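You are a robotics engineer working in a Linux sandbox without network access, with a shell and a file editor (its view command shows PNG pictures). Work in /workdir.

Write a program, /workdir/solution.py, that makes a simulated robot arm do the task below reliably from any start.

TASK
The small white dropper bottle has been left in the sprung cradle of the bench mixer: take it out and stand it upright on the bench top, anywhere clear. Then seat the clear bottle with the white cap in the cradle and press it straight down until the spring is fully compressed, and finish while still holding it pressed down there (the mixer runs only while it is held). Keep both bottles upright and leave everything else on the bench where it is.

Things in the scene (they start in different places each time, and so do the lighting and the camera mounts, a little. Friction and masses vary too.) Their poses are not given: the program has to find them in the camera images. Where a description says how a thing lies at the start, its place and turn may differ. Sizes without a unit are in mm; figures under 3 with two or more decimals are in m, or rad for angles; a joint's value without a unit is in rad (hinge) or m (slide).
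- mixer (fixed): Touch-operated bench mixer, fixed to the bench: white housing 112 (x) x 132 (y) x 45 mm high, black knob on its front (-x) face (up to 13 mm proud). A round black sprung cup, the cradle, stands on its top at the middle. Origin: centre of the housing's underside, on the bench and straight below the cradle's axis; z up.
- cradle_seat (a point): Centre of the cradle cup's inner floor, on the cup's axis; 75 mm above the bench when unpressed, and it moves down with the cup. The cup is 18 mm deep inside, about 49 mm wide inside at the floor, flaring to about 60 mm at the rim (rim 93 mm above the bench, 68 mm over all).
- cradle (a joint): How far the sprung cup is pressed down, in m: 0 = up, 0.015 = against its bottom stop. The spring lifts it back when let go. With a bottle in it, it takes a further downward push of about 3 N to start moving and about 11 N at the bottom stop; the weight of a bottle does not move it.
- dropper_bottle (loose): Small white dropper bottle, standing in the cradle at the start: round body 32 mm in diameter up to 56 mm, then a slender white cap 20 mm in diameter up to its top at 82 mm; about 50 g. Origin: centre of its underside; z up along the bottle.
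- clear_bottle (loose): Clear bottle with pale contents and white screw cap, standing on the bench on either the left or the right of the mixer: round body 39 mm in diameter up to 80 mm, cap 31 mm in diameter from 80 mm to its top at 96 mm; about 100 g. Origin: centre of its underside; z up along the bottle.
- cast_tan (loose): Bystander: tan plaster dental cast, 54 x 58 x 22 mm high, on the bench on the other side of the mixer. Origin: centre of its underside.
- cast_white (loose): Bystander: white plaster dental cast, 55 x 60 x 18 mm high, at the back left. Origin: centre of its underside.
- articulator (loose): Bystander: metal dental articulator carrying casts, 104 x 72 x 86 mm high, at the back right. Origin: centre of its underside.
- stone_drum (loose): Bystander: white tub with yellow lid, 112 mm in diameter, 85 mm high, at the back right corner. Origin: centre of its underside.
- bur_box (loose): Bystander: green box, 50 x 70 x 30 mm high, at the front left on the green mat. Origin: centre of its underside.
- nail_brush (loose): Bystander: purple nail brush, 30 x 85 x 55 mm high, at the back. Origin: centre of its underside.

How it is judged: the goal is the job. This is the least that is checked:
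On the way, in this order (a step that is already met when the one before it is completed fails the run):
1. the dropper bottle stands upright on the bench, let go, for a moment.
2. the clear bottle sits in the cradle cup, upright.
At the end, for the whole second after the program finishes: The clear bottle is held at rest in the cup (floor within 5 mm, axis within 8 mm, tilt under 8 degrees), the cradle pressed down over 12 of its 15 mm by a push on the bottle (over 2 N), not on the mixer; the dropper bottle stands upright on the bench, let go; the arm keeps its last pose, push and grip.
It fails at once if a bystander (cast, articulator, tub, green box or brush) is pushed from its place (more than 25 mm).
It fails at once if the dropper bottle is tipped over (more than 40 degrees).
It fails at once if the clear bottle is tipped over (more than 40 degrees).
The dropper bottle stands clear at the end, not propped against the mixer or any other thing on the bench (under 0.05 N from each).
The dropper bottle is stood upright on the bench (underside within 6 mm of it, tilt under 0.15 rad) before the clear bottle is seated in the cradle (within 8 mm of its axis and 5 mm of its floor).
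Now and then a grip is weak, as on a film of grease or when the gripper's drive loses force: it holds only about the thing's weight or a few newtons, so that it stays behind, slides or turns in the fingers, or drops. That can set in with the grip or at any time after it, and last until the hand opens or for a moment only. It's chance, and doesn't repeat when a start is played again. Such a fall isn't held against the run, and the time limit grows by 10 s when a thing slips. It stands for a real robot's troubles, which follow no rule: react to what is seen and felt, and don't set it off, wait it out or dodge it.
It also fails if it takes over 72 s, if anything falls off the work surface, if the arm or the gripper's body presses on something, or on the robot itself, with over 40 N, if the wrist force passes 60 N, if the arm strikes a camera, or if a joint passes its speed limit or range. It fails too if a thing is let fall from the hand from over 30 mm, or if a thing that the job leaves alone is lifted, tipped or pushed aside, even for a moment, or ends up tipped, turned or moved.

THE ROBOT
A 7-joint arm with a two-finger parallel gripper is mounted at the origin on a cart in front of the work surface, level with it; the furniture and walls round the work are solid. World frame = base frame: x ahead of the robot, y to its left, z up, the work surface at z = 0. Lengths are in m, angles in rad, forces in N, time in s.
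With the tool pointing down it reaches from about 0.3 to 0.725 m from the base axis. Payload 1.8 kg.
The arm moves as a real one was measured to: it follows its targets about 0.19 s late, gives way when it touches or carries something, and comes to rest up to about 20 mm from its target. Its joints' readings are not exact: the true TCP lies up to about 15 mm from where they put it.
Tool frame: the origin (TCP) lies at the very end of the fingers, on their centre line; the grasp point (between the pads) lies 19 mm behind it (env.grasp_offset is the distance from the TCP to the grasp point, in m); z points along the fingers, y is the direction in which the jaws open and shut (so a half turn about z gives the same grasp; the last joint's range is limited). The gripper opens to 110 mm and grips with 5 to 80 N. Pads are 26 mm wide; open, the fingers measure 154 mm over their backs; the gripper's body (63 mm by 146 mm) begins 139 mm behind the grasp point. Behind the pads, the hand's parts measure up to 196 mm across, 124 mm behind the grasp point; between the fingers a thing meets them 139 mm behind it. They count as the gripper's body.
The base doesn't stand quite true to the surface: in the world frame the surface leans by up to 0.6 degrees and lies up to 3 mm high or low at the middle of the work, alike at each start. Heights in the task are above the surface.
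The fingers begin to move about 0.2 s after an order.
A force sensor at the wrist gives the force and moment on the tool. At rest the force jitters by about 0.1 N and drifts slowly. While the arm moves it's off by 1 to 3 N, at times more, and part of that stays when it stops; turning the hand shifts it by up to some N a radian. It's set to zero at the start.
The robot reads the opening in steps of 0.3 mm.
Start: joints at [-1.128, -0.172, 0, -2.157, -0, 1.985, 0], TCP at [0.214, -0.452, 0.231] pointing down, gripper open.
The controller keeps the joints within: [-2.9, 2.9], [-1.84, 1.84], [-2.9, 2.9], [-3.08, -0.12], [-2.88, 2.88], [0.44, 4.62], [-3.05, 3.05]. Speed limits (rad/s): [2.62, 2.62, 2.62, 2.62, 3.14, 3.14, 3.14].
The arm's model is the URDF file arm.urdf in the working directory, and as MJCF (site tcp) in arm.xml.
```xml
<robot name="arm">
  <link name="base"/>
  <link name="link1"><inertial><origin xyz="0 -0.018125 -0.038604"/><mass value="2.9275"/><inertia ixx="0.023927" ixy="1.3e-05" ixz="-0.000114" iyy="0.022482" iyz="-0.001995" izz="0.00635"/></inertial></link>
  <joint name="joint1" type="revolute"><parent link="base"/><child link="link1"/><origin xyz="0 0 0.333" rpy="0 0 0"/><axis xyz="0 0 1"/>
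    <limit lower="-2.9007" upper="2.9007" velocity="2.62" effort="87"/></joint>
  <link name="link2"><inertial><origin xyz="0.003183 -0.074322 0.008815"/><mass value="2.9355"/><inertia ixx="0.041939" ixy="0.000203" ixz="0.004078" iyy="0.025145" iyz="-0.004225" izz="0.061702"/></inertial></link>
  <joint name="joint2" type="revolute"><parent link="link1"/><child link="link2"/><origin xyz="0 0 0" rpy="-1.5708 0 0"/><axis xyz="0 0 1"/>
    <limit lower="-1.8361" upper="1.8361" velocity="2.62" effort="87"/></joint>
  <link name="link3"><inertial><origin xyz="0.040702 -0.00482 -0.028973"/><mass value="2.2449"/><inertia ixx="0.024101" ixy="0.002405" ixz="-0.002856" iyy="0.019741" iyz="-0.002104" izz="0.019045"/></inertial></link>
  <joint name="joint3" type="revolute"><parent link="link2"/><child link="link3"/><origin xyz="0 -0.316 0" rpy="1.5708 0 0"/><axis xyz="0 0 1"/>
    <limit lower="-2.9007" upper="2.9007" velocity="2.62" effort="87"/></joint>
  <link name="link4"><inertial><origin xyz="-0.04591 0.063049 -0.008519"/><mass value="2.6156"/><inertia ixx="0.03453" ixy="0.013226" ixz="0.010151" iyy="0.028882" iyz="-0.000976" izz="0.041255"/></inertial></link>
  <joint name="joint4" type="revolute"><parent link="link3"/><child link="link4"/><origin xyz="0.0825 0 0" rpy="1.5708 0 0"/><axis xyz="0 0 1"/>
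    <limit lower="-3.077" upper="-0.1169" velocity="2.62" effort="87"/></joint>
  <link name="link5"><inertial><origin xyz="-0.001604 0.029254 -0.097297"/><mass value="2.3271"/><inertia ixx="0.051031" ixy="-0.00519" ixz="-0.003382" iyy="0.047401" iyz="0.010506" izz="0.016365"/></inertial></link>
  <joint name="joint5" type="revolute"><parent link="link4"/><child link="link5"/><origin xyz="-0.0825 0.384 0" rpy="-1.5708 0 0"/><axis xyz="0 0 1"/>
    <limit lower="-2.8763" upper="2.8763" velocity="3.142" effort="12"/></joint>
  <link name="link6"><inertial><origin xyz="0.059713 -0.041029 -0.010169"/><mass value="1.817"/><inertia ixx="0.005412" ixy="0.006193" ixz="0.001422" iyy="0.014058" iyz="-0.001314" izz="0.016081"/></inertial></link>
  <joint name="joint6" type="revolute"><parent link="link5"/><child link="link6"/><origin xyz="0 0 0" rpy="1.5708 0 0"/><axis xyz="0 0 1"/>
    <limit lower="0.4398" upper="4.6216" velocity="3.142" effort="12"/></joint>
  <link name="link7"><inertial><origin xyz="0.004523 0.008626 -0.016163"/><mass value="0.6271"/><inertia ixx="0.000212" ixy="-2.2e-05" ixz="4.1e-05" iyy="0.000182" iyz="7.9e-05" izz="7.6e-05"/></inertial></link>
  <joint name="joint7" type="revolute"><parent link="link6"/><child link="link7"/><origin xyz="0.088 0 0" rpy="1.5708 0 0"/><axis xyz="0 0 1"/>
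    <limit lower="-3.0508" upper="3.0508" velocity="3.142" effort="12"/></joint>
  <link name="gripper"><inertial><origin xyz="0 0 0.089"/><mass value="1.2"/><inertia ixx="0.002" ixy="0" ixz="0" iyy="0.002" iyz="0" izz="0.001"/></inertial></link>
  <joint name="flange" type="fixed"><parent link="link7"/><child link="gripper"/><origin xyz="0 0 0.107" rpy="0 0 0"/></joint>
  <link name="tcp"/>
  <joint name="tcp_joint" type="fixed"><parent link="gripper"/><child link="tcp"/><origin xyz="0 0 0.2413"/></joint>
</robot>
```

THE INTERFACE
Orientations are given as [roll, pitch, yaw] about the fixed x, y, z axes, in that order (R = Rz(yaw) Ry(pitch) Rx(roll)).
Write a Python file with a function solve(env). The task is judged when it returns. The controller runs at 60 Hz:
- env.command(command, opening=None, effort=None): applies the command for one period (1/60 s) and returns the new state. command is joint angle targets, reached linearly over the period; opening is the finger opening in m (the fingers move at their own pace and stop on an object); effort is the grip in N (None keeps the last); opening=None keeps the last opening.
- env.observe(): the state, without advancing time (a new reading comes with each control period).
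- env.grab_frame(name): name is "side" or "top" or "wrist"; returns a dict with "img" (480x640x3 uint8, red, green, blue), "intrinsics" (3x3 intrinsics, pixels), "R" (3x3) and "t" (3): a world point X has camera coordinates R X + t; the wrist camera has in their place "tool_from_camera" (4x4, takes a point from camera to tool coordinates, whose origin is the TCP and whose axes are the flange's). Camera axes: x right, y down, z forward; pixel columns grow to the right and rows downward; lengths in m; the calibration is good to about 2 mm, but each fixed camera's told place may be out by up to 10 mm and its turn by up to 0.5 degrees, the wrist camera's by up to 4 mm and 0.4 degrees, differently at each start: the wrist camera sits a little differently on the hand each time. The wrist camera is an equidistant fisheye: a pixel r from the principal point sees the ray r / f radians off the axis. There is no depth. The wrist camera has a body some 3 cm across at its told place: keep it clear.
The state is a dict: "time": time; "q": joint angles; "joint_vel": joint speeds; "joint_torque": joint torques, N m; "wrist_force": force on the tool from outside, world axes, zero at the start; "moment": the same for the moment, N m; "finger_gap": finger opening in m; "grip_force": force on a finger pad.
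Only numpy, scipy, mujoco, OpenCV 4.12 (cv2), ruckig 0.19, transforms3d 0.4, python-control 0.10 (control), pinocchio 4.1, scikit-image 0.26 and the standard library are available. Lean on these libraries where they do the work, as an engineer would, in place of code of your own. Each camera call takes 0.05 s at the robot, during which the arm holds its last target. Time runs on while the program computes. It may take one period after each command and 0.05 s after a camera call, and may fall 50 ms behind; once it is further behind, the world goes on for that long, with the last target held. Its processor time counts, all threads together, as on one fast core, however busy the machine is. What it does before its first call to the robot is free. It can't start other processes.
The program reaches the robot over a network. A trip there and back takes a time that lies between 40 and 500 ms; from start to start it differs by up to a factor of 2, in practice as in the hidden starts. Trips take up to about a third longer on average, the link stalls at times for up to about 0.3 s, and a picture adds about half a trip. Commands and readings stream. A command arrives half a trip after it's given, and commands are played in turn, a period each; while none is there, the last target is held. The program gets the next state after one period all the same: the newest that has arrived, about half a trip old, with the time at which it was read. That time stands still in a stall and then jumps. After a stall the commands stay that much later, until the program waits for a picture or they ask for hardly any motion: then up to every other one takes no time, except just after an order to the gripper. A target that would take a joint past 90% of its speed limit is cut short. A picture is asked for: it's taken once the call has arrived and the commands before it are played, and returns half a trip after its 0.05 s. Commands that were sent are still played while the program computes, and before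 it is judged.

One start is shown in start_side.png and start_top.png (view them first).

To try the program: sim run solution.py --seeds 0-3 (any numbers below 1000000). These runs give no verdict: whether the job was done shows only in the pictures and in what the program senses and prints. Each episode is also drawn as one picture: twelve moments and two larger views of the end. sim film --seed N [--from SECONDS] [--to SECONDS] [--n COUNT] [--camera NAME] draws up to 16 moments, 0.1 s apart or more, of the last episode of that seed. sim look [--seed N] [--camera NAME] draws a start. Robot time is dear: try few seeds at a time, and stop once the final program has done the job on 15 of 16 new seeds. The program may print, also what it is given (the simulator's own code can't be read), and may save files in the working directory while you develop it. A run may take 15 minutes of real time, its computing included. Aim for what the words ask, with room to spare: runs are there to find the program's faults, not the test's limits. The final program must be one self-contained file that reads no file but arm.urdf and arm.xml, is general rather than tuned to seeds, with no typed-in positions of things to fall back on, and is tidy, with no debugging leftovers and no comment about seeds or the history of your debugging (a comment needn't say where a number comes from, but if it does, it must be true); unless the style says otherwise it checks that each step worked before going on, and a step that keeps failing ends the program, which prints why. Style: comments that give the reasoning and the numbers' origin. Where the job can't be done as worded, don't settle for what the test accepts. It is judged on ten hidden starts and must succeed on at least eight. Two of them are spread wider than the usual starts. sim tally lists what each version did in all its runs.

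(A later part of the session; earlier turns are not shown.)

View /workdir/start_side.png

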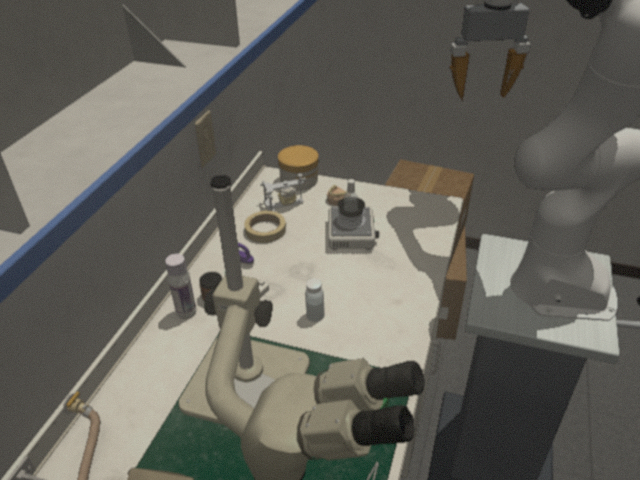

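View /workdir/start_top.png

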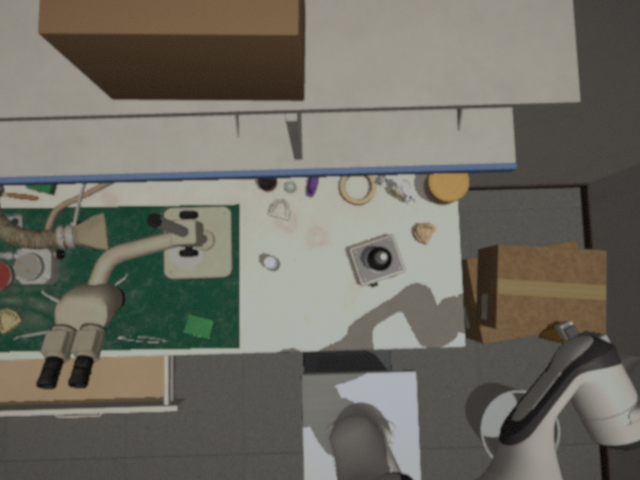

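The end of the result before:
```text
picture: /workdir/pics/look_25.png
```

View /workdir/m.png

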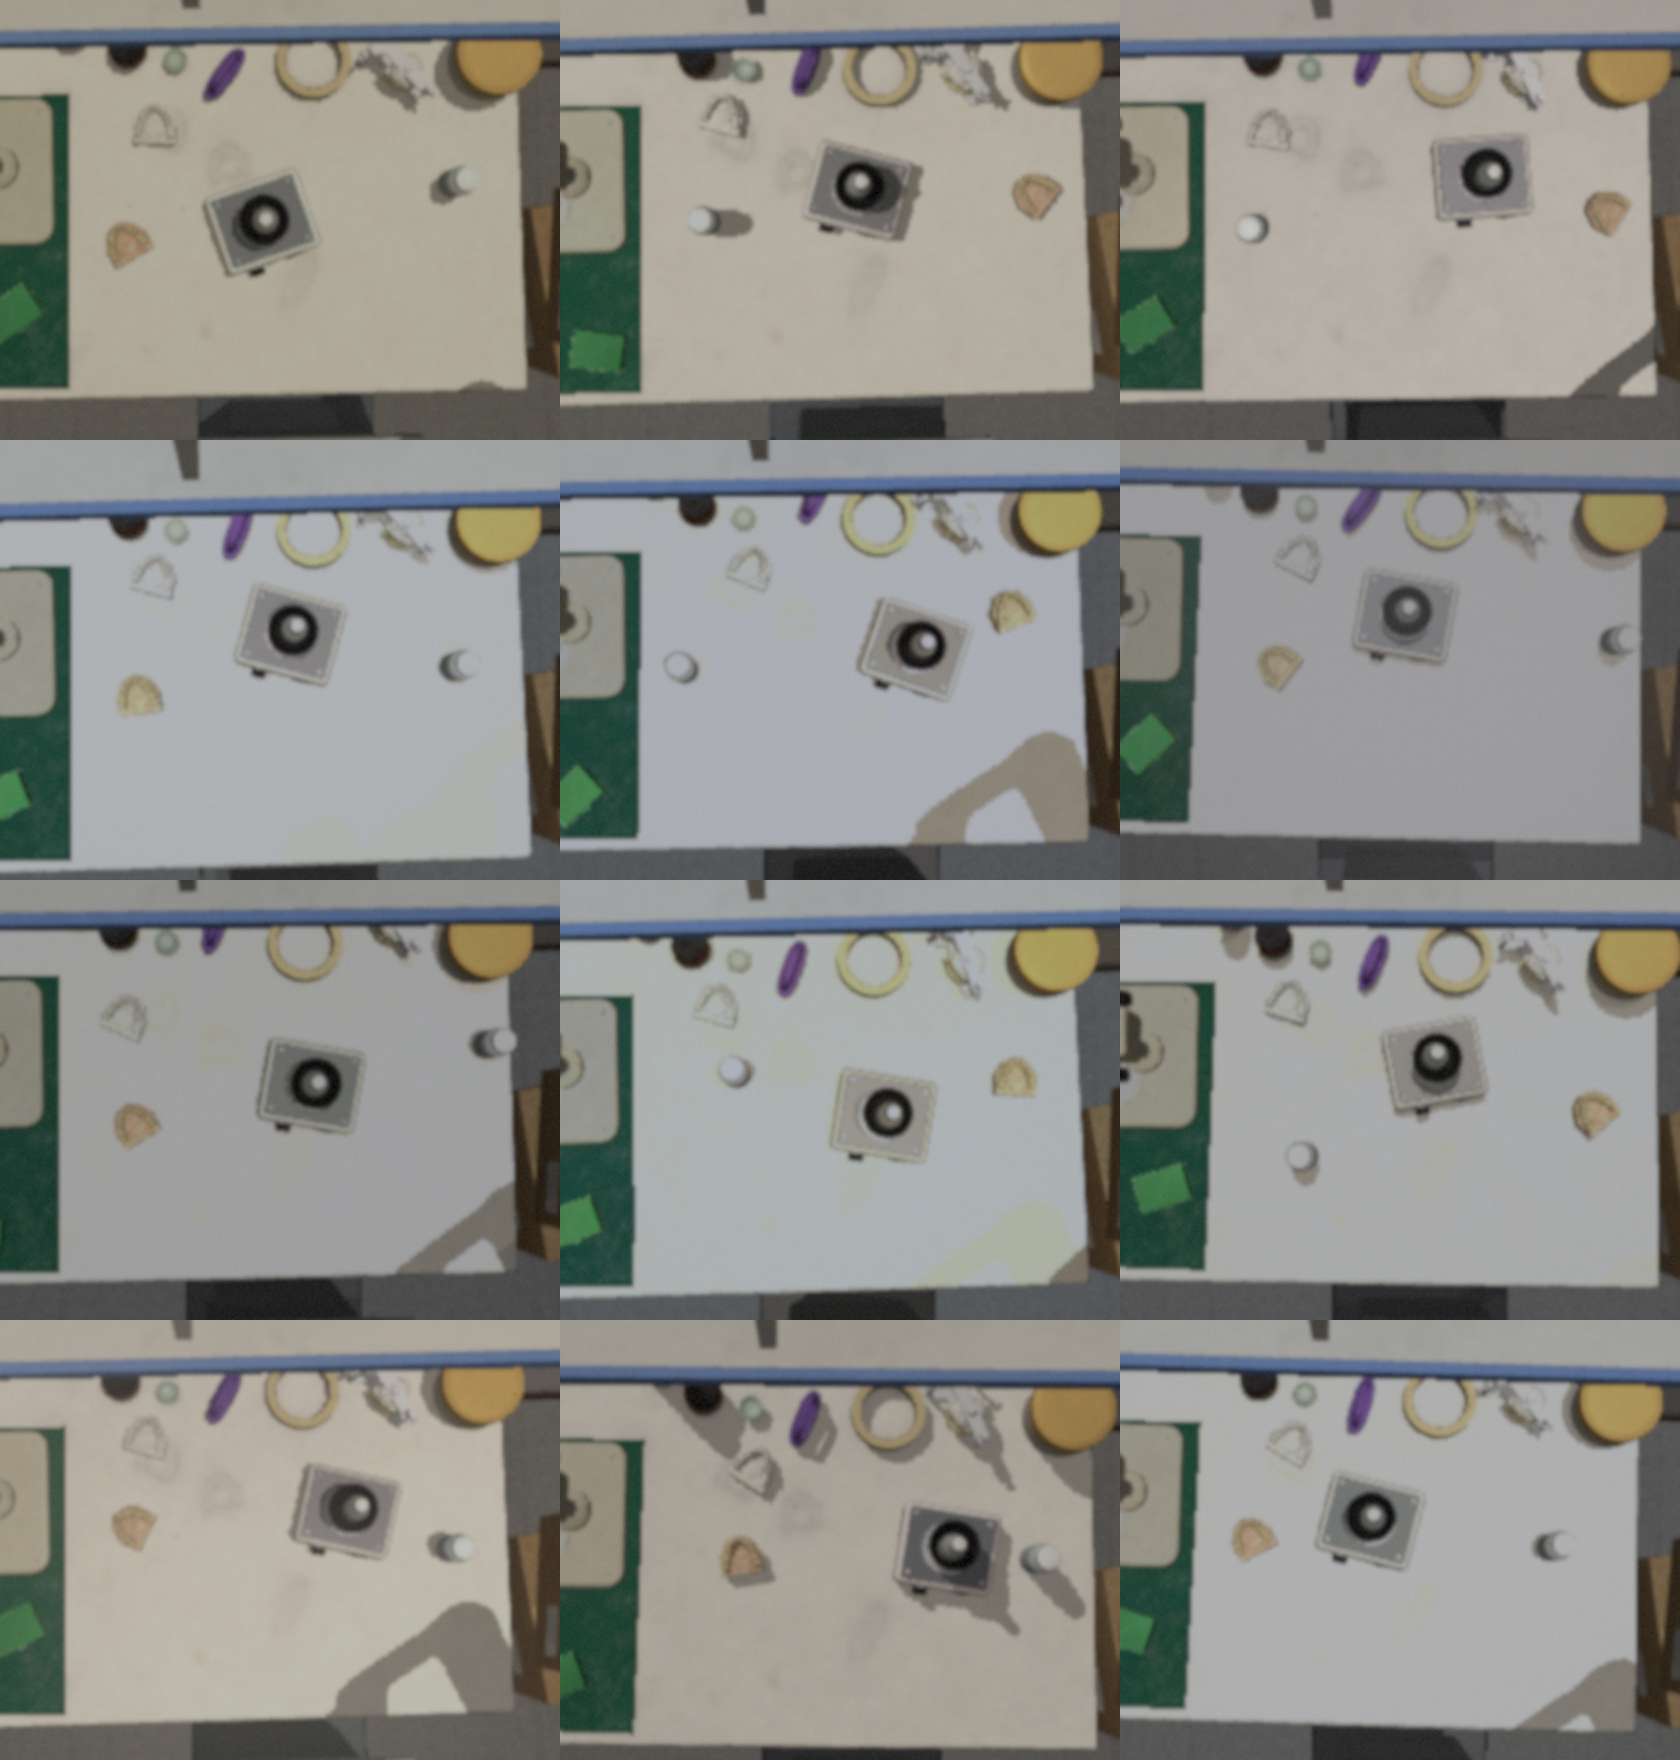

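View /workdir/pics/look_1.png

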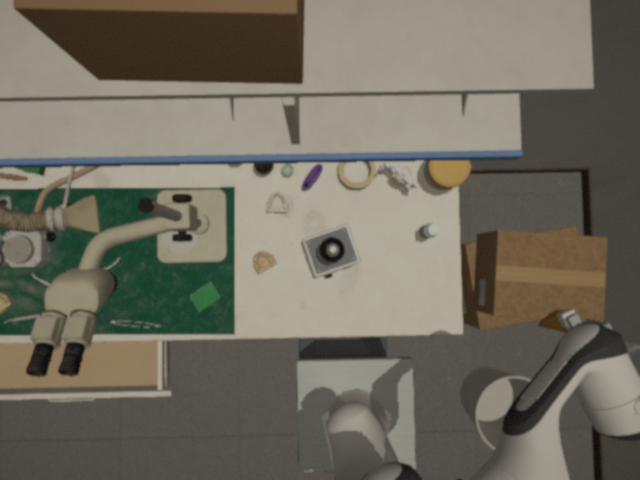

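```bash
cd /workdir; for s in $(seq 1 12); do cp pics/look_$((s+12)).png looks/side_$s.png; done; python -c "
import cv2,numpy as np
ims=[cv2.imread(f'looks/side_{i}.png') for i in range(1,13)]
c=[cv2.resize(i[140:360,200:480],None,fx=2,fy=2,interpolation=cv2.INTER_CUBIC) for i in ims]
cv2.imwrite('m.png',np.vstack([np.hstack(c[i:i+3]) for i in range(0,12,3)]))
"
```

View /workdir/m.png

View /workdir/pics/look_25.png

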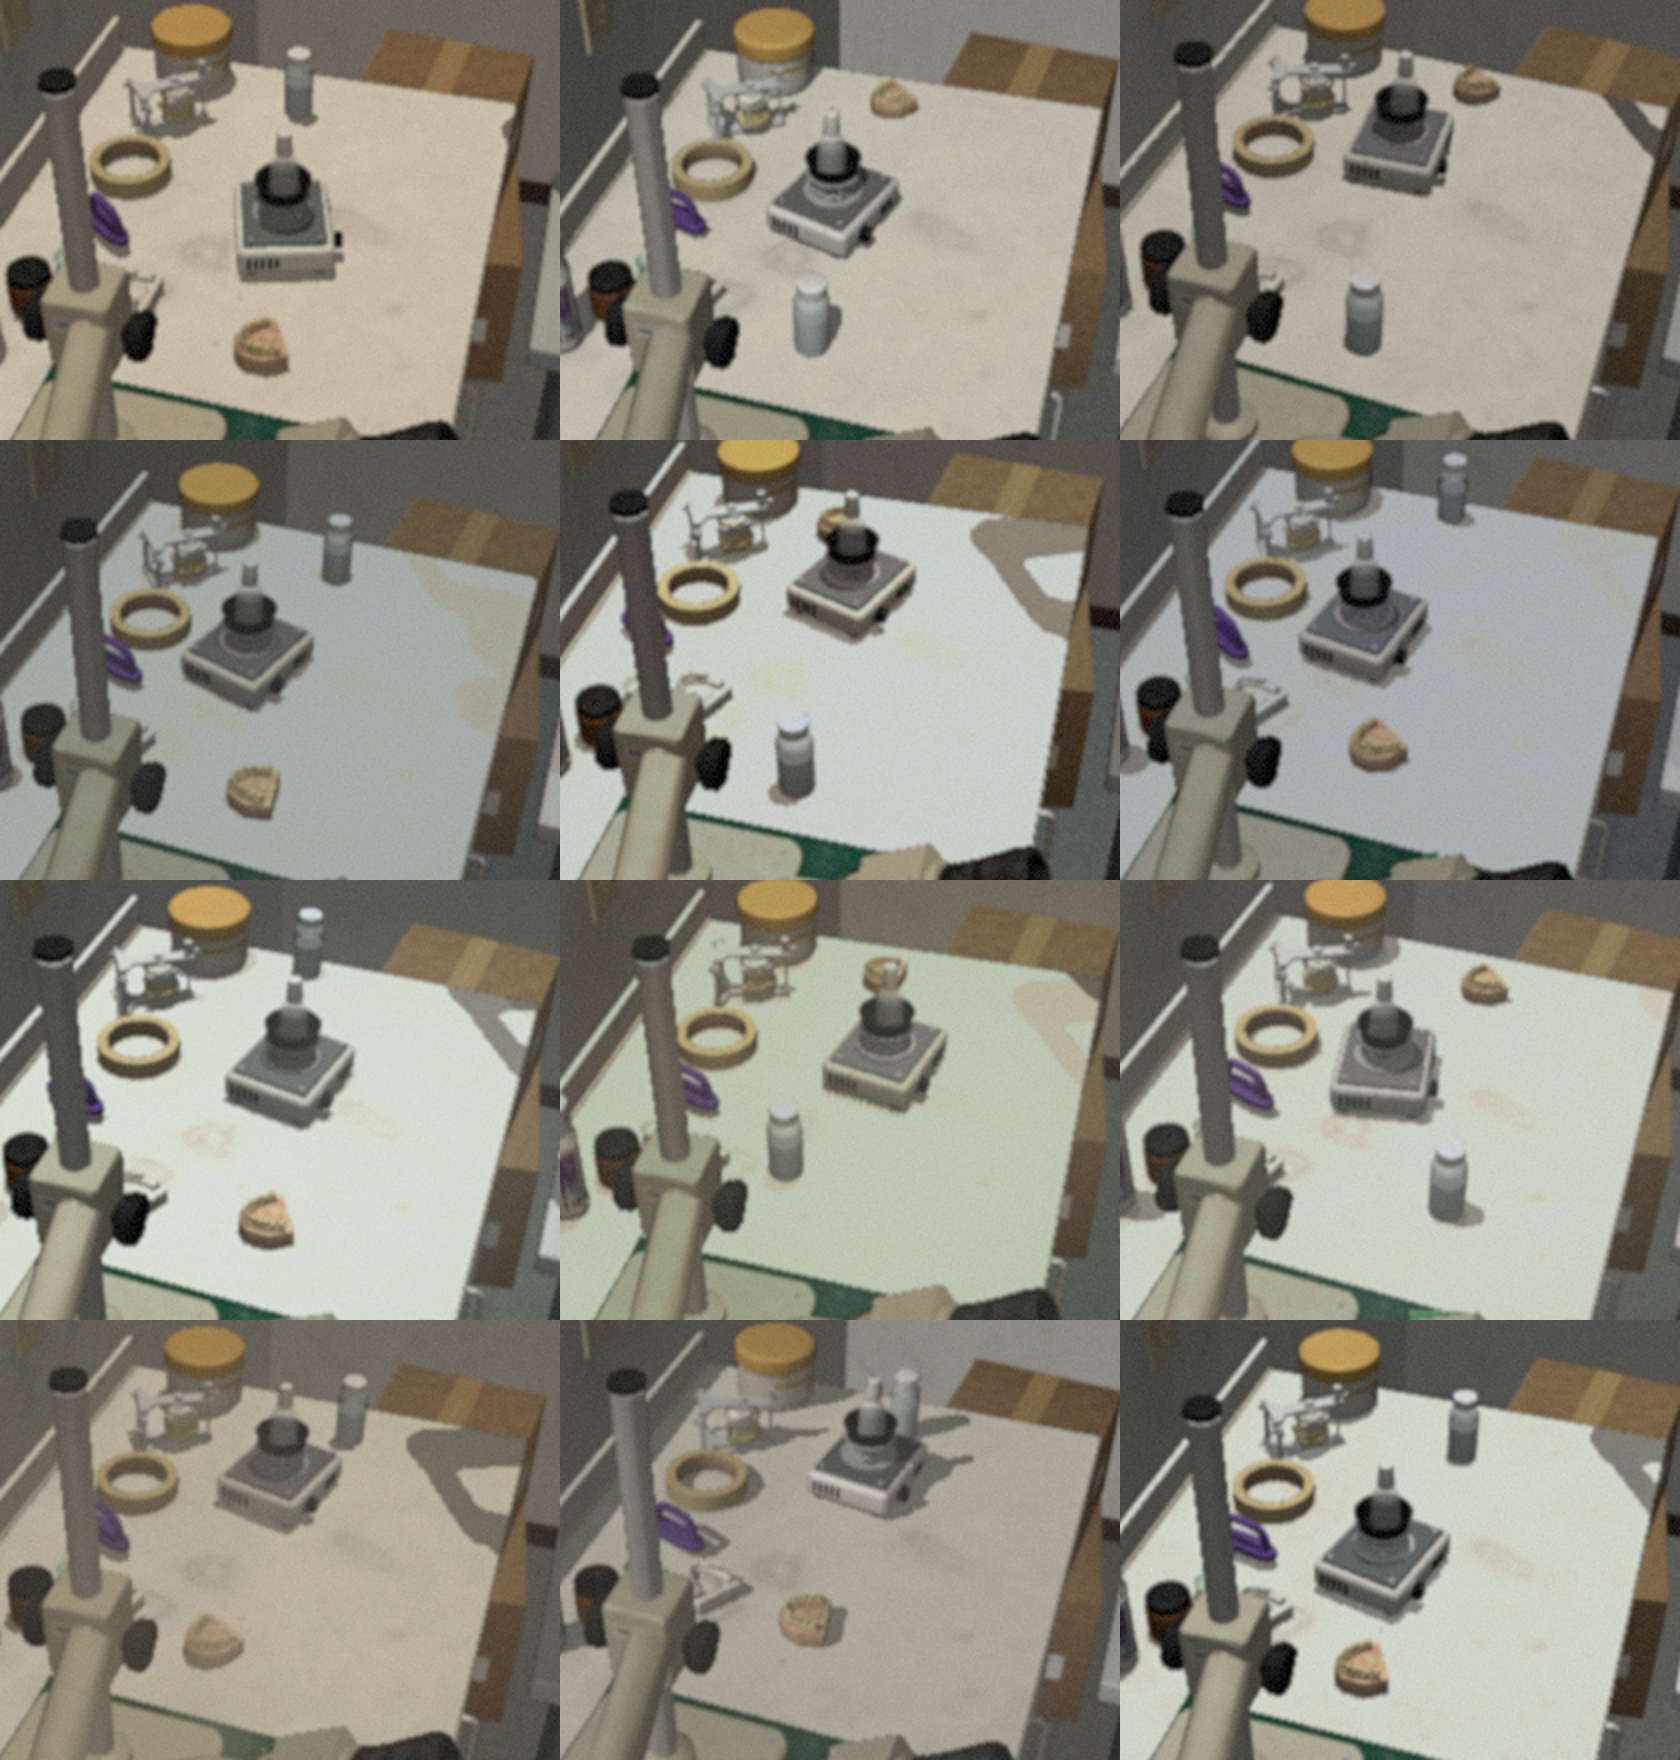

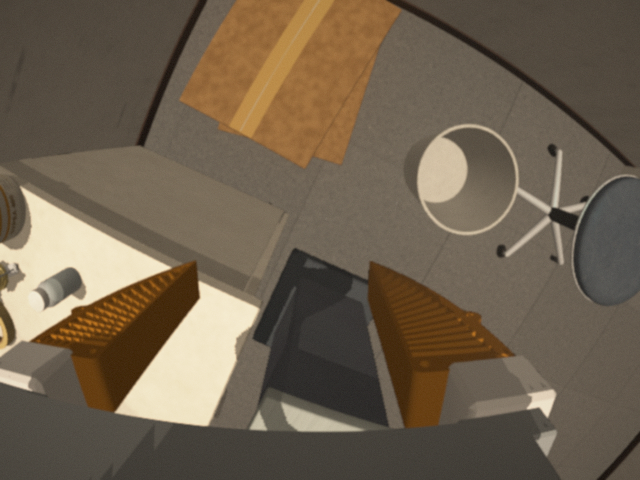

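```bash
cd /workdir; mkdir -p data; cat > probe0.py <<'E'
import numpy as np, pickle, time, os
def solve(env):
    s=env.observe(); print(s); print([a for a in dir(env) if not a.startswith('_')], env.grasp_offset)
    out={}
    for n in ('top','side','wrist'):
        f=env.grab_frame(n); out[n]=f; print(n,{k:(np.round(v,4).tolist() if k!='img' else v.shape) for k,v in f.items()}, env.observe()['time'])
    q=np.array(s['q']); ts=[]
    for i in range(20): ts.append(round(env.command(q)['time'],3))
    print(ts)
    out['q']=q
    pickle.dump(out,open(f'data/start_{len([x for x in os.listdir("data") if x.startswith("start")])}.pkl','wb'))
E
sim run probe0.py --seeds 0-1; ls data
```

```text
seed 0: ran (2.13 s)
  peaks (forces smoothed over 0.04 s; joint_speed as a share of its limit): {'wrist_N': 0.06, 'joint_speed': 0.0}
  printed:
    {'time': 0.0, 'q': array([-1.12801157e+00, -1.72195574e-01,  2.15063755e-04, -2.15562984e+00,
           -2.25130829e-07,  1.98534159e+00,  3.73181707e-05]), 'joint_vel': array([-0.00091583, -0.00015567, -0.00067388,  0.00052762,  0.00025787,
            0.00145542, -0.00016269]), 'joint_torque': array([ -0.19324912, -27.13201321,  -0.37562495,  24.77781307,
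             0.72903064,   2.49685362,  -0.04584896]), 'wrist_force': array([0., 0., 0.]), 'moment': array([-0.00184689, -0.00119464, -0.00277802]), 'grip_force': 0.0, 'finger_gap': 0.110376}
    ['MotionError', 'command', 'grab_frame', 'grasp_offset', 'observe'] 0.0189
    top {'img': (480, 640, 3), 'intrinsics': [[500.334, 0.0, 321.359], [0.0, 500.334, 242.208], [0.0, 0.0, 1.0]], 'R': [[-0.0002, -1.0, 0.0044], [-0.9972, -0.0002, -0.0752], [0.0752, -0.0044, -0.9972]], 't': [0.1103, 0.5039, 1.3527]} 0.1167
    side {'img': (480, 640, 3), 'intrinsics': [[589.0873, 0.0, 327.6299], [0.0, 589.0873, 240.9493], [0.0, 0.0, 1.0]], 'R': [[-0.9571, -0.2893, -0.016], [-0.1666, 0.5946, -0.7866], [0.237, -0.7502, -0.6173]], 't': [0.4818, 0.0842, 1.3202]} 0.25
    wrist {'img': (480, 640, 3), 'intrinsics': [[371.6483, 0.0, 321.846], [0.0, 371.6483, 238.764], [0.0, 0.0, 1.0]], 'tool_from_camera': [[0.0, -0.9711, -0.2385, 0.079], [1.0, -0.0, 0.0002, 0.0239], [-0.0002, -0.2385, 0.9711, -0.2219], [0.0, 0.0, 0.0, 1.0]]} 0.4417
    [0.458, 0.475, 0.492, 0.5, 0.525, 0.533, 0.558, 0.575, 0.583, 0.6, 0.617, 0.633, 0.65, 0.667, 0.692, 0.7, 0.717, 0.717, 0.717, 0.775]
seed 1: ran (2.18 s)
  peaks (forces smoothed over 0.04 s; joint_speed as a share of its limit): {'wrist_N': 0.06, 'joint_speed': 0.0}
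  printed:
    {'time': 0.0, 'q': array([-1.12798776e+00, -1.72173754e-01,  1.81860210e-04, -2.15565354e+00,
            6.50057431e-06,  1.98540456e+00, -9.74174331e-06]), 'joint_vel': array([-8.01456477e-04,  1.34801392e-04,  8.18380325e-04,  1.20426521e-03,
            3.56049661e-04,  8.61718634e-04,  6.13937899e-05]), 'joint_torque': array([ -0.19256658, -27.12693449,  -0.37318342,  24.78385872,
             0.7335547 ,   2.49880421,  -0.04592848]), 'wrist_force': array([0., 0., 0.]), 'moment': array([ 0.00274137, -0.00627214,  0.00185568]), 'grip_force': 0.0, 'finger_gap': 0.110376}
    ['MotionError', 'command', 'grab_frame', 'grasp_offset', 'observe'] 0.0189
    top {'img': (480, 640, 3), 'intrinsics': [[500.334, 0.0, 321.359], [0.0, 500.334, 242.208], [0.0, 0.0, 1.0]], 'R': [[-0.0192, -0.9998, 0.0061], [-0.9985, 0.0189, -0.0511], [0.051, -0.0071, -0.9987]], 't': [0.1063, 0.4636, 1.3573]} 0.1167
    side {'img': (480, 640, 3), 'intrinsics': [[589.0873, 0.0, 327.6299], [0.0, 589.0873, 240.9493], [0.0, 0.0, 1.0]], 'R': [[-0.9627, -0.2702, -0.0117], [-0.1609, 0.6071, -0.7782], [0.2174, -0.7473, -0.6279]], 't': [0.4767, 0.0809, 1.3444]} 0.3
    wrist {'img': (480, 640, 3), 'intrinsics': [[371.6483, 0.0, 321.846], [0.0, 371.6483, 238.764], [0.0, 0.0, 1.0]], 'tool_from_camera': [[0.0, -0.9711, -0.2385, 0.0789], [1.0, -0.0, 0.0002, 0.0239], [-0.0002, -0.2385, 0.9711, -0.2219], [0.0, 0.0, 0.0, 1.0]]} 0.4667
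    [0.475, 0.5, 0.508, 0.525, 0.55, 0.567, 0.575, 0.592, 0.608, 0.633, 0.65, 0.667, 0.683, 0.692, 0.7, 0.717, 0.75, 0.767, 0.783, 0.8]
seed 0 drawn, picture: /workdir/pics/film_2_0.png
seed 1 drawn, picture: /workdir/pics/film_2_1.png
2 run
start_0.pkl
start_1.pkl
```

```bash
cd /workdir; cat > g.py <<'E'
import pickle,numpy as np,mujoco
np.set_printoptions(precision=4,suppress=True)
d=pickle.load(open('data/start_0.pkl','rb'))
def ray(f,u,v):
    R=np.array(f['R']);t=np.array(f['t']);K=np.array(f['intrinsics'])
    return -R.T@t, R.T@np.linalg.solve(K,[u,v,1])
def hit(f,u,v,z):
    o,r=ray(f,u,v); return o+r*(z-o[2])/r[2]
def tri(a,b):
    A=0;B=0
    for o,r in(a,b):
        r=r/np.linalg.norm(r);P=np.eye(3)-np.outer(r,r);A=A+P;B=B+P@o
    return np.linalg.solve(A,B)
T,S=d['top'],d['side']
print(ray(T,0,0)[0],ray(S,0,0)[0])
print('cup',hit(T,378,258,.093),'bottle',hit(T,268,262,.096),hit(S,314,286,.096))
print('corner',hit(T,465,346,0),'mat',hit(T,239,348,0),hit(T,239,205,0))
print('scope post',tri(ray(T,154,220),ray(S,221,182)))
print('eyepieces',tri(ray(T,80,382),ray(S,418,378)))
print('tape',hit(T,357,188,.02),'cast',hit(T,280,210,0.01),hit(T,425,233,0.01))
for z in (.3,.4,.5,.6): print('shelf',hit(T,300,176,z),hit(S,160,160,z))
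m=mujoco.MjModel.from_xml_path('arm.xml');dd=mujoco.MjData(m);dd.qpos[:]=d['q'];mujoco.mj_forward(m,dd);print(dd.site_xpos,dd.site_xmat.reshape(3,3))
E
python g.py
```

```text
[0.3957 0.1072 1.3786] [0.1797 1.0844 0.9127]
cup [ 0.418  -0.0467  0.093 ] bottle [0.4131 0.2356 0.096 ] [0.4499 0.2588 0.096 ]
corner [ 0.1745 -0.2899  0.    ] mat [0.1816 0.3275 0.    ] [0.5735 0.3232 0.    ]
scope post [0.5114 0.4238 0.4368]
eyepieces [0.1861 0.6087 0.3234]
tape [ 0.6117 -0.0028  0.02  ] cast [0.5563 0.2093 0.01  ] [ 0.4855 -0.1875  0.01  ]
shelf [0.5957 0.1432 0.3   ] [0.7874 0.1922 0.3   ]
shelf [0.5771 0.1398 0.4   ] [0.6882 0.3378 0.4   ]
shelf [0.5586 0.1365 0.5   ] [0.589  0.4834 0.5   ]
shelf [0.5401 0.1332 0.6   ] [0.4898 0.629  0.6   ]
[[ 0.2146 -0.4523  0.2319]] [[ 0.4286 -0.9035  0.0008]
 [-0.9035 -0.4286 -0.0017]
 [ 0.0019  0.     -1.    ]]
```

```bash
cd /workdir; python -c "
import cv2,pickle,numpy as np
d=pickle.load(open('data/start_0.pkl','rb'))
a=cv2.resize(d['side']['img'][130:480,140:480,::-1],None,fx=3,fy=3,interpolation=cv2.INTER_CUBIC)
b=cv2.resize(d['top']['img'][80:430,20:320,::-1],None,fx=3,fy=3,interpolation=cv2.INTER_CUBIC)
cv2.imwrite('m.png',np.hstack([a,b]))"
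```

View /workdir/m.png

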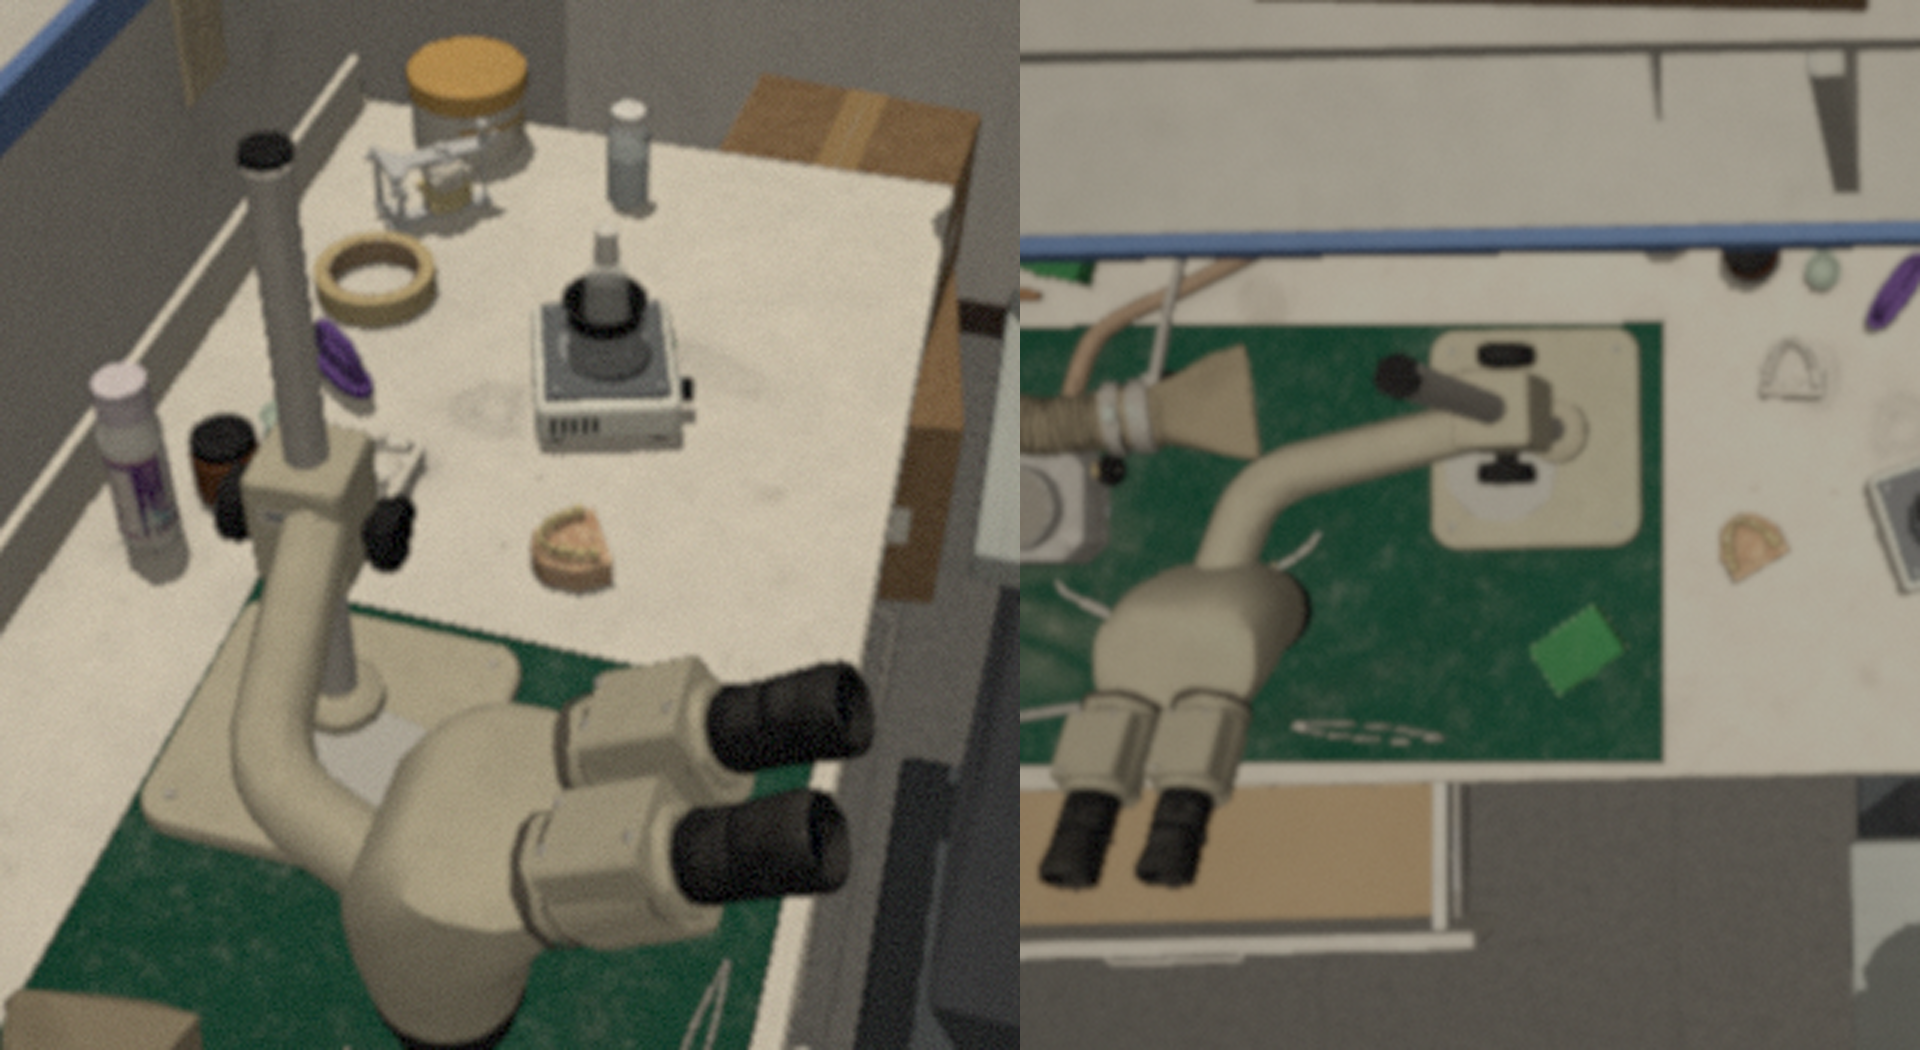

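```bash
cd /workdir; cat >> g.py <<'E'
print('----')
s=lambda u,v:ray(S,u/3+140,v/3+130); t=lambda u,v:ray(T,(u-1020)/3+20,v/3+80)
print('post',tri(s(265,150),t(1398,375)),'block',tri(s(308,455),t(1492,410)),'knob',tri(s(390,535),t(1507,472)),'eye',tri(s(855,710),t(1170,875)))
print('bottle',tri(s(628,108),ray(T,431,230)), 'dropper',tri(s(606,235),ray(T,333,249)))
for z in (.45,.5,.55,.6): 
    o,r=t(1700,245);a=o+r*(z-o[2])/r[2];o,r=s(70,70);b=o+r*(z-o[2])/r[2];print(a,b)
print(hit(T,462,334,0),hit(T,234,334,0),hit(T,458,190,0))
E
python g.py | sed -n '/----/,$p'
```

```text
----
post [0.5197 0.4277 0.4442] block [0.5193 0.4264 0.2414] knob [0.4745 0.4284 0.1919] eye [0.1959 0.6147 0.3486]
bottle [ 0.4865 -0.1815  0.1097] dropper [0.4408 0.0705 0.1593]
[0.5967 0.2375 0.45  ] [0.6432 0.3914 0.45  ]
[0.5859 0.2305 0.5   ] [0.5931 0.4663 0.5   ]
[0.5751 0.2235 0.55  ] [0.543  0.5412 0.55  ]
[0.5643 0.2165 0.6   ] [0.4929 0.616  0.6   ]
[ 0.2072 -0.2828  0.    ] [0.2197 0.3407 0.    ] [ 0.6042 -0.285   0.    ]
```

```bash
cd /workdir; rm data/*; cat > probe0.py <<'E'
import numpy as np, pickle, zlib
def solve(env):
    out={n:env.grab_frame(n) for n in ('top','side','wrist')}
    out['q']=env.observe()['q']
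    tag='%08x'%zlib.crc32(np.round(out['top']['t'],5).tobytes())
    print(tag, env.observe()['time'])
    pickle.dump(out,open(f'data/start_{tag}.pkl','wb'))
E
sim run probe0.py --seeds 0-15 > p0.log; grep -A3 '^seed.*ran' p0.log | awk '/^seed/{s=$2} /^    /{print s,$1,$2}' | tr -d : | while read s t d; do echo $s $t $d; mv data/start_$t.pkl data/s$s.pkl; done; ls data
```

```text
0 5f05b47b 0.4417
1 1010e4e7 0.4667
2 ae0fdee5 0.4833
3 9b0d0a15 0.4
4 3f6d5f34 0.3417
5 cd272a65 0.575
6 2dfaace3 0.3833
7 d2160bb9 0.425
8 c45c01dc 0.3583
9 1bb2125f 0.425
10 4795e551 0.4333
11 5c2e880b 0.4917
12 e2e729b1 0.45
13 63d43494 0.35
14 d2b6f5c7 0.425
15 be2877a6 0.5
s0.pkl
s1.pkl
s10.pkl
s11.pkl
s12.pkl
s13.pkl
s14.pkl
s15.pkl
s2.pkl
s3.pkl
s4.pkl
s5.pkl
s6.pkl
s7.pkl
s8.pkl
s9.pkl
```

```bash
cd /workdir; cat > vis.py <<'E'
import numpy as np, cv2
from scipy import ndimage
class View:
    def __init__(s,f,tool=None,mount=None):
        s.img=np.asarray(f['img']); s.K=np.asarray(f['intrinsics'],float); s.fish='R' not in f
        if s.fish:
            T=tool@(np.asarray(f['tool_from_camera']) if mount is None else mount); s.R=T[:3,:3].T; s.eye=T[:3,3]
        else:
            s.R=np.asarray(f['R']); s.eye=-s.R.T@np.asarray(f['t'])
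        g=cv2.GaussianBlur(np.log(s.img.astype(np.float32)+20),(0,0),0.8)
        gx=cv2.Sobel(g,-1,1,0,scale=1/8);gy=cv2.Sobel(g,-1,0,1,scale=1/8)
        s.tensor=np.dstack([(gx*gx).mean(2),(gx*gy).mean(2),(gy*gy).mean(2)])
    def project(s,X):
        c=(X-s.eye)@s.R.T
        if s.fish:
            r=np.hypot(c[...,0],c[...,1])+1e-9; k=np.arctan2(r,c[...,2])/r
        else: k=1/c[...,2]
        return c[...,:2]*k[...,None]*s.K[0,0]+s.K[:2,2]
    def sample(s,im,uv):
        uv=uv.astype(np.float32)
        return cv2.remap(im,uv[...,0],uv[...,1],cv2.INTER_LINEAR)
def grid(x0,x1,y0,y1,st,z):
    x,y=np.meshgrid(np.arange(x0,x1,st),np.arange(y0,y1,st),indexing='ij')
    return np.dstack([x,y,np.full_like(x,z)])
def find_cup(top):
    G=grid(.25,.65,-.3,.35,.002,.093)
    im=np.log(top.sample(top.img.max(2).astype(np.float32),top.project(G))+10)
    r=np.hypot(*np.mgrid[-25:26,-25:26])*2
    ring=(r>22)&(r<32); out=(r>37)&(r<48); core=r<12
    f=lambda m:cv2.filter2D(im,-1,(m/m.sum()).astype(np.float32))
    sc=np.minimum(f(out),f(core))-f(ring)
    i=np.unravel_index(sc.argmax(),sc.shape)
    s2=sc.copy(); s2[np.linalg.norm(G-G[i],axis=2)<.04]=0
    return G[i],sc.max(),s2.max()
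def outline(view,base,parts,n=12):
    """parts: (kind,r,z0,z1)"""
    d=view.eye[:2]-base[:,:2]; phi=np.arctan2(d[:,1],d[:,0])[:,None]; dist=np.hypot(*d.T)[:,None]
    P=[];T=[];u=(np.arange(n)+.5)/n*2-1
    for kind,r,z0,z1 in parts:
        a=np.arccos(np.minimum(r/dist,1))
        if kind=='sides':
            ang=phi+a*np.sign(u); z=z0+(z1-z0)*np.abs(u)
        else:
            ang=phi+{'near':a*u,'far':np.pi+(np.pi-a)*u,'ring':np.pi*u}[kind]; z=z0
        c,s_=np.cos(ang),np.sin(ang); o=np.zeros_like(c)
        P.append(base[:,None]+np.stack([r*c,r*s_,z+o],-1))
        T.append(np.stack([o,o,o+1] if kind=='sides' else [-s_,c,o],-1))
    P=np.concatenate(P,1);T=np.concatenate(T,1)
    uv=view.project(P); t=view.project(P+1e-4*T)-uv; t/=np.linalg.norm(t,axis=-1,keepdims=True)+1e-12
    return uv,t
def score(view,base,parts,n=12,soft=.02):
    uv,t=outline(view,base,parts,n)
    J=view.sample(view.tensor,uv); a,b=t[...,0],t[...,1]
    along=J[...,0]*a*a+2*J[...,1]*a*b+J[...,2]*b*b; tot=J[...,0]+J[...,2]
    return ((tot-4*along)/(tot+soft**2)).clip(-.3,1).mean(1)
BOTTLE=[('ring',.0155,.096,0),('sides',.0195,.005,.068),('near',.0195,0.001,0)]
E
cat > t1.py <<'E'
import pickle,time;from vis import *
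np.set_printoptions(precision=3,suppress=True)
tiles=[]
for s in range(16):
    d=pickle.load(open(f'data/s{s}.pkl','rb'));t0=time.process_time();T=View(d['top']);S=View(d['side'])
    c,a,b=find_cup(T)
    G=grid(.28,.60,-.30,.34,.003,0);B=G.reshape(-1,3)
    st=score(T,B,[('ring',.0155,.096,0),('near',.0195,.001,0),('far',.0195,.07,0)],8).reshape(G.shape[:2]);ss=score(S,B,[BOTTLE[0],BOTTLE[1],BOTTLE[1],BOTTLE[2]],8).reshape(G.shape[:2])
    sc=st+ndimage.maximum_filter(ss,(13,21)); sc[np.linalg.norm(G[...,:2]-c[:2],axis=2)<.085]=-1
    res=[]
    for k in range(2):
        i=np.unravel_index(sc.argmax(),sc.shape);res.append((G[i][:2],round(float(st[i]),2),round(float(sc[i]-st[i]),2)));sc[np.linalg.norm(G-G[i],axis=2)<.04]=-1
    print(s,c[:2],'%.2f %.2f'%(a,b),res,'%.2f'%(time.process_time()-t0))
    im=T.img[...,::-1].copy()
    for p,col in((c,(0,0,255)),(np.r_[res[0][0],.096],(0,255,0)),(np.r_[res[1][0],.096],(255,0,0))): cv2.circle(im,tuple(T.project(p).round().astype(int).tolist()),14,col,1)
    tiles.append(cv2.resize(im[150:370,210:490],None,fx=1.5,fy=1.5))
cv2.imwrite('m.png',np.vstack([np.hstack(tiles[i:i+4]) for i in range(0,16,4)]))
E
python t1.py
```

View /workdir/m.png

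```text
0 [ 0.496 -0.068] 0.98 0.36 [(array([0.514, 0.183]), 0.38, 0.77), (array([0.502, 0.222]), 0.02, 0.77)] 0.45
1 [0.442 0.072] 1.03 0.23 [(array([ 0.484, -0.18 ]), 0.3, 0.76), (array([ 0.499, -0.219]), 0.15, 0.76)] 0.24
2 [0.508 0.024] 1.06 0.42 [(array([0.472, 0.234]), 0.35, 0.55), (array([0.463, 0.195]), 0.33, 0.24)] 0.24
3 [ 0.518 -0.072] 1.05 0.24 [(array([0.451, 0.243]), 0.57, 0.73), (array([0.433, 0.282]), 0.06, 0.73)] 0.24
4 [0.516 0.024] 1.09 0.38 [(array([ 0.463, -0.198]), 0.34, 0.8), (array([ 0.49 , -0.153]), 0.03, 0.78)] 0.23
5 [ 0.482 -0.062] 1.03 0.35 [(array([0.463, 0.264]), 0.58, 0.74), (array([0.442, 0.3  ]), 0.03, 0.64)] 0.24
6 [0.522 0.03 ] 0.61 0.16 [(array([ 0.496, -0.264]), 0.52, 0.59), (array([ 0.472, -0.231]), -0.04, 0.59)] 0.23
7 [ 0.476 -0.018] 1.19 0.41 [(array([ 0.532, -0.264]), 0.66, 0.46), (array([0.43, 0.21]), 0.42, 0.15)] 0.23
8 [ 0.45  -0.026] 1.02 0.23 [(array([0.514, 0.174]), 0.49, 0.76), (array([0.496, 0.135]), -0.0, 0.76)] 0.23
9 [0.53  0.018] 1.05 0.47 [(array([0.4  , 0.198]), 0.44, 0.7), (array([0.37 , 0.237]), 0.05, 0.7)] 0.25
10 [ 0.498 -0.068] 0.64 0.36 [(array([ 0.445, -0.21 ]), 0.41, 0.67), (array([ 0.427, -0.156]), 0.01, 0.65)] 0.23
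11 [ 0.47  -0.096] 0.99 0.29 [(array([ 0.457, -0.219]), 0.39, 0.21), (array([ 0.517, -0.255]), 0.17, 0.35)] 0.23
12 [0.496 0.086] 1.12 0.50 [(array([ 0.466, -0.165]), 0.36, 0.92), (array([ 0.484, -0.201]), -0.03, 0.92)] 0.23
13 [0.498 0.006] 0.61 0.40 [(array([ 0.484, -0.204]), 0.43, 0.72), (array([ 0.448, -0.24 ]), -0.01, 0.72)] 0.23
14 [ 0.45 -0.04] 1.11 0.38 [(array([0.511, 0.267]), 0.67, 0.57), (array([0.538, 0.231]), 0.04, 0.57)] 0.23
15 [0.478 0.018] 0.53 0.38 [(array([ 0.445, -0.231]), 0.34, 0.74), (array([ 0.448, -0.189]), 0.03, 0.74)] 0.23
```

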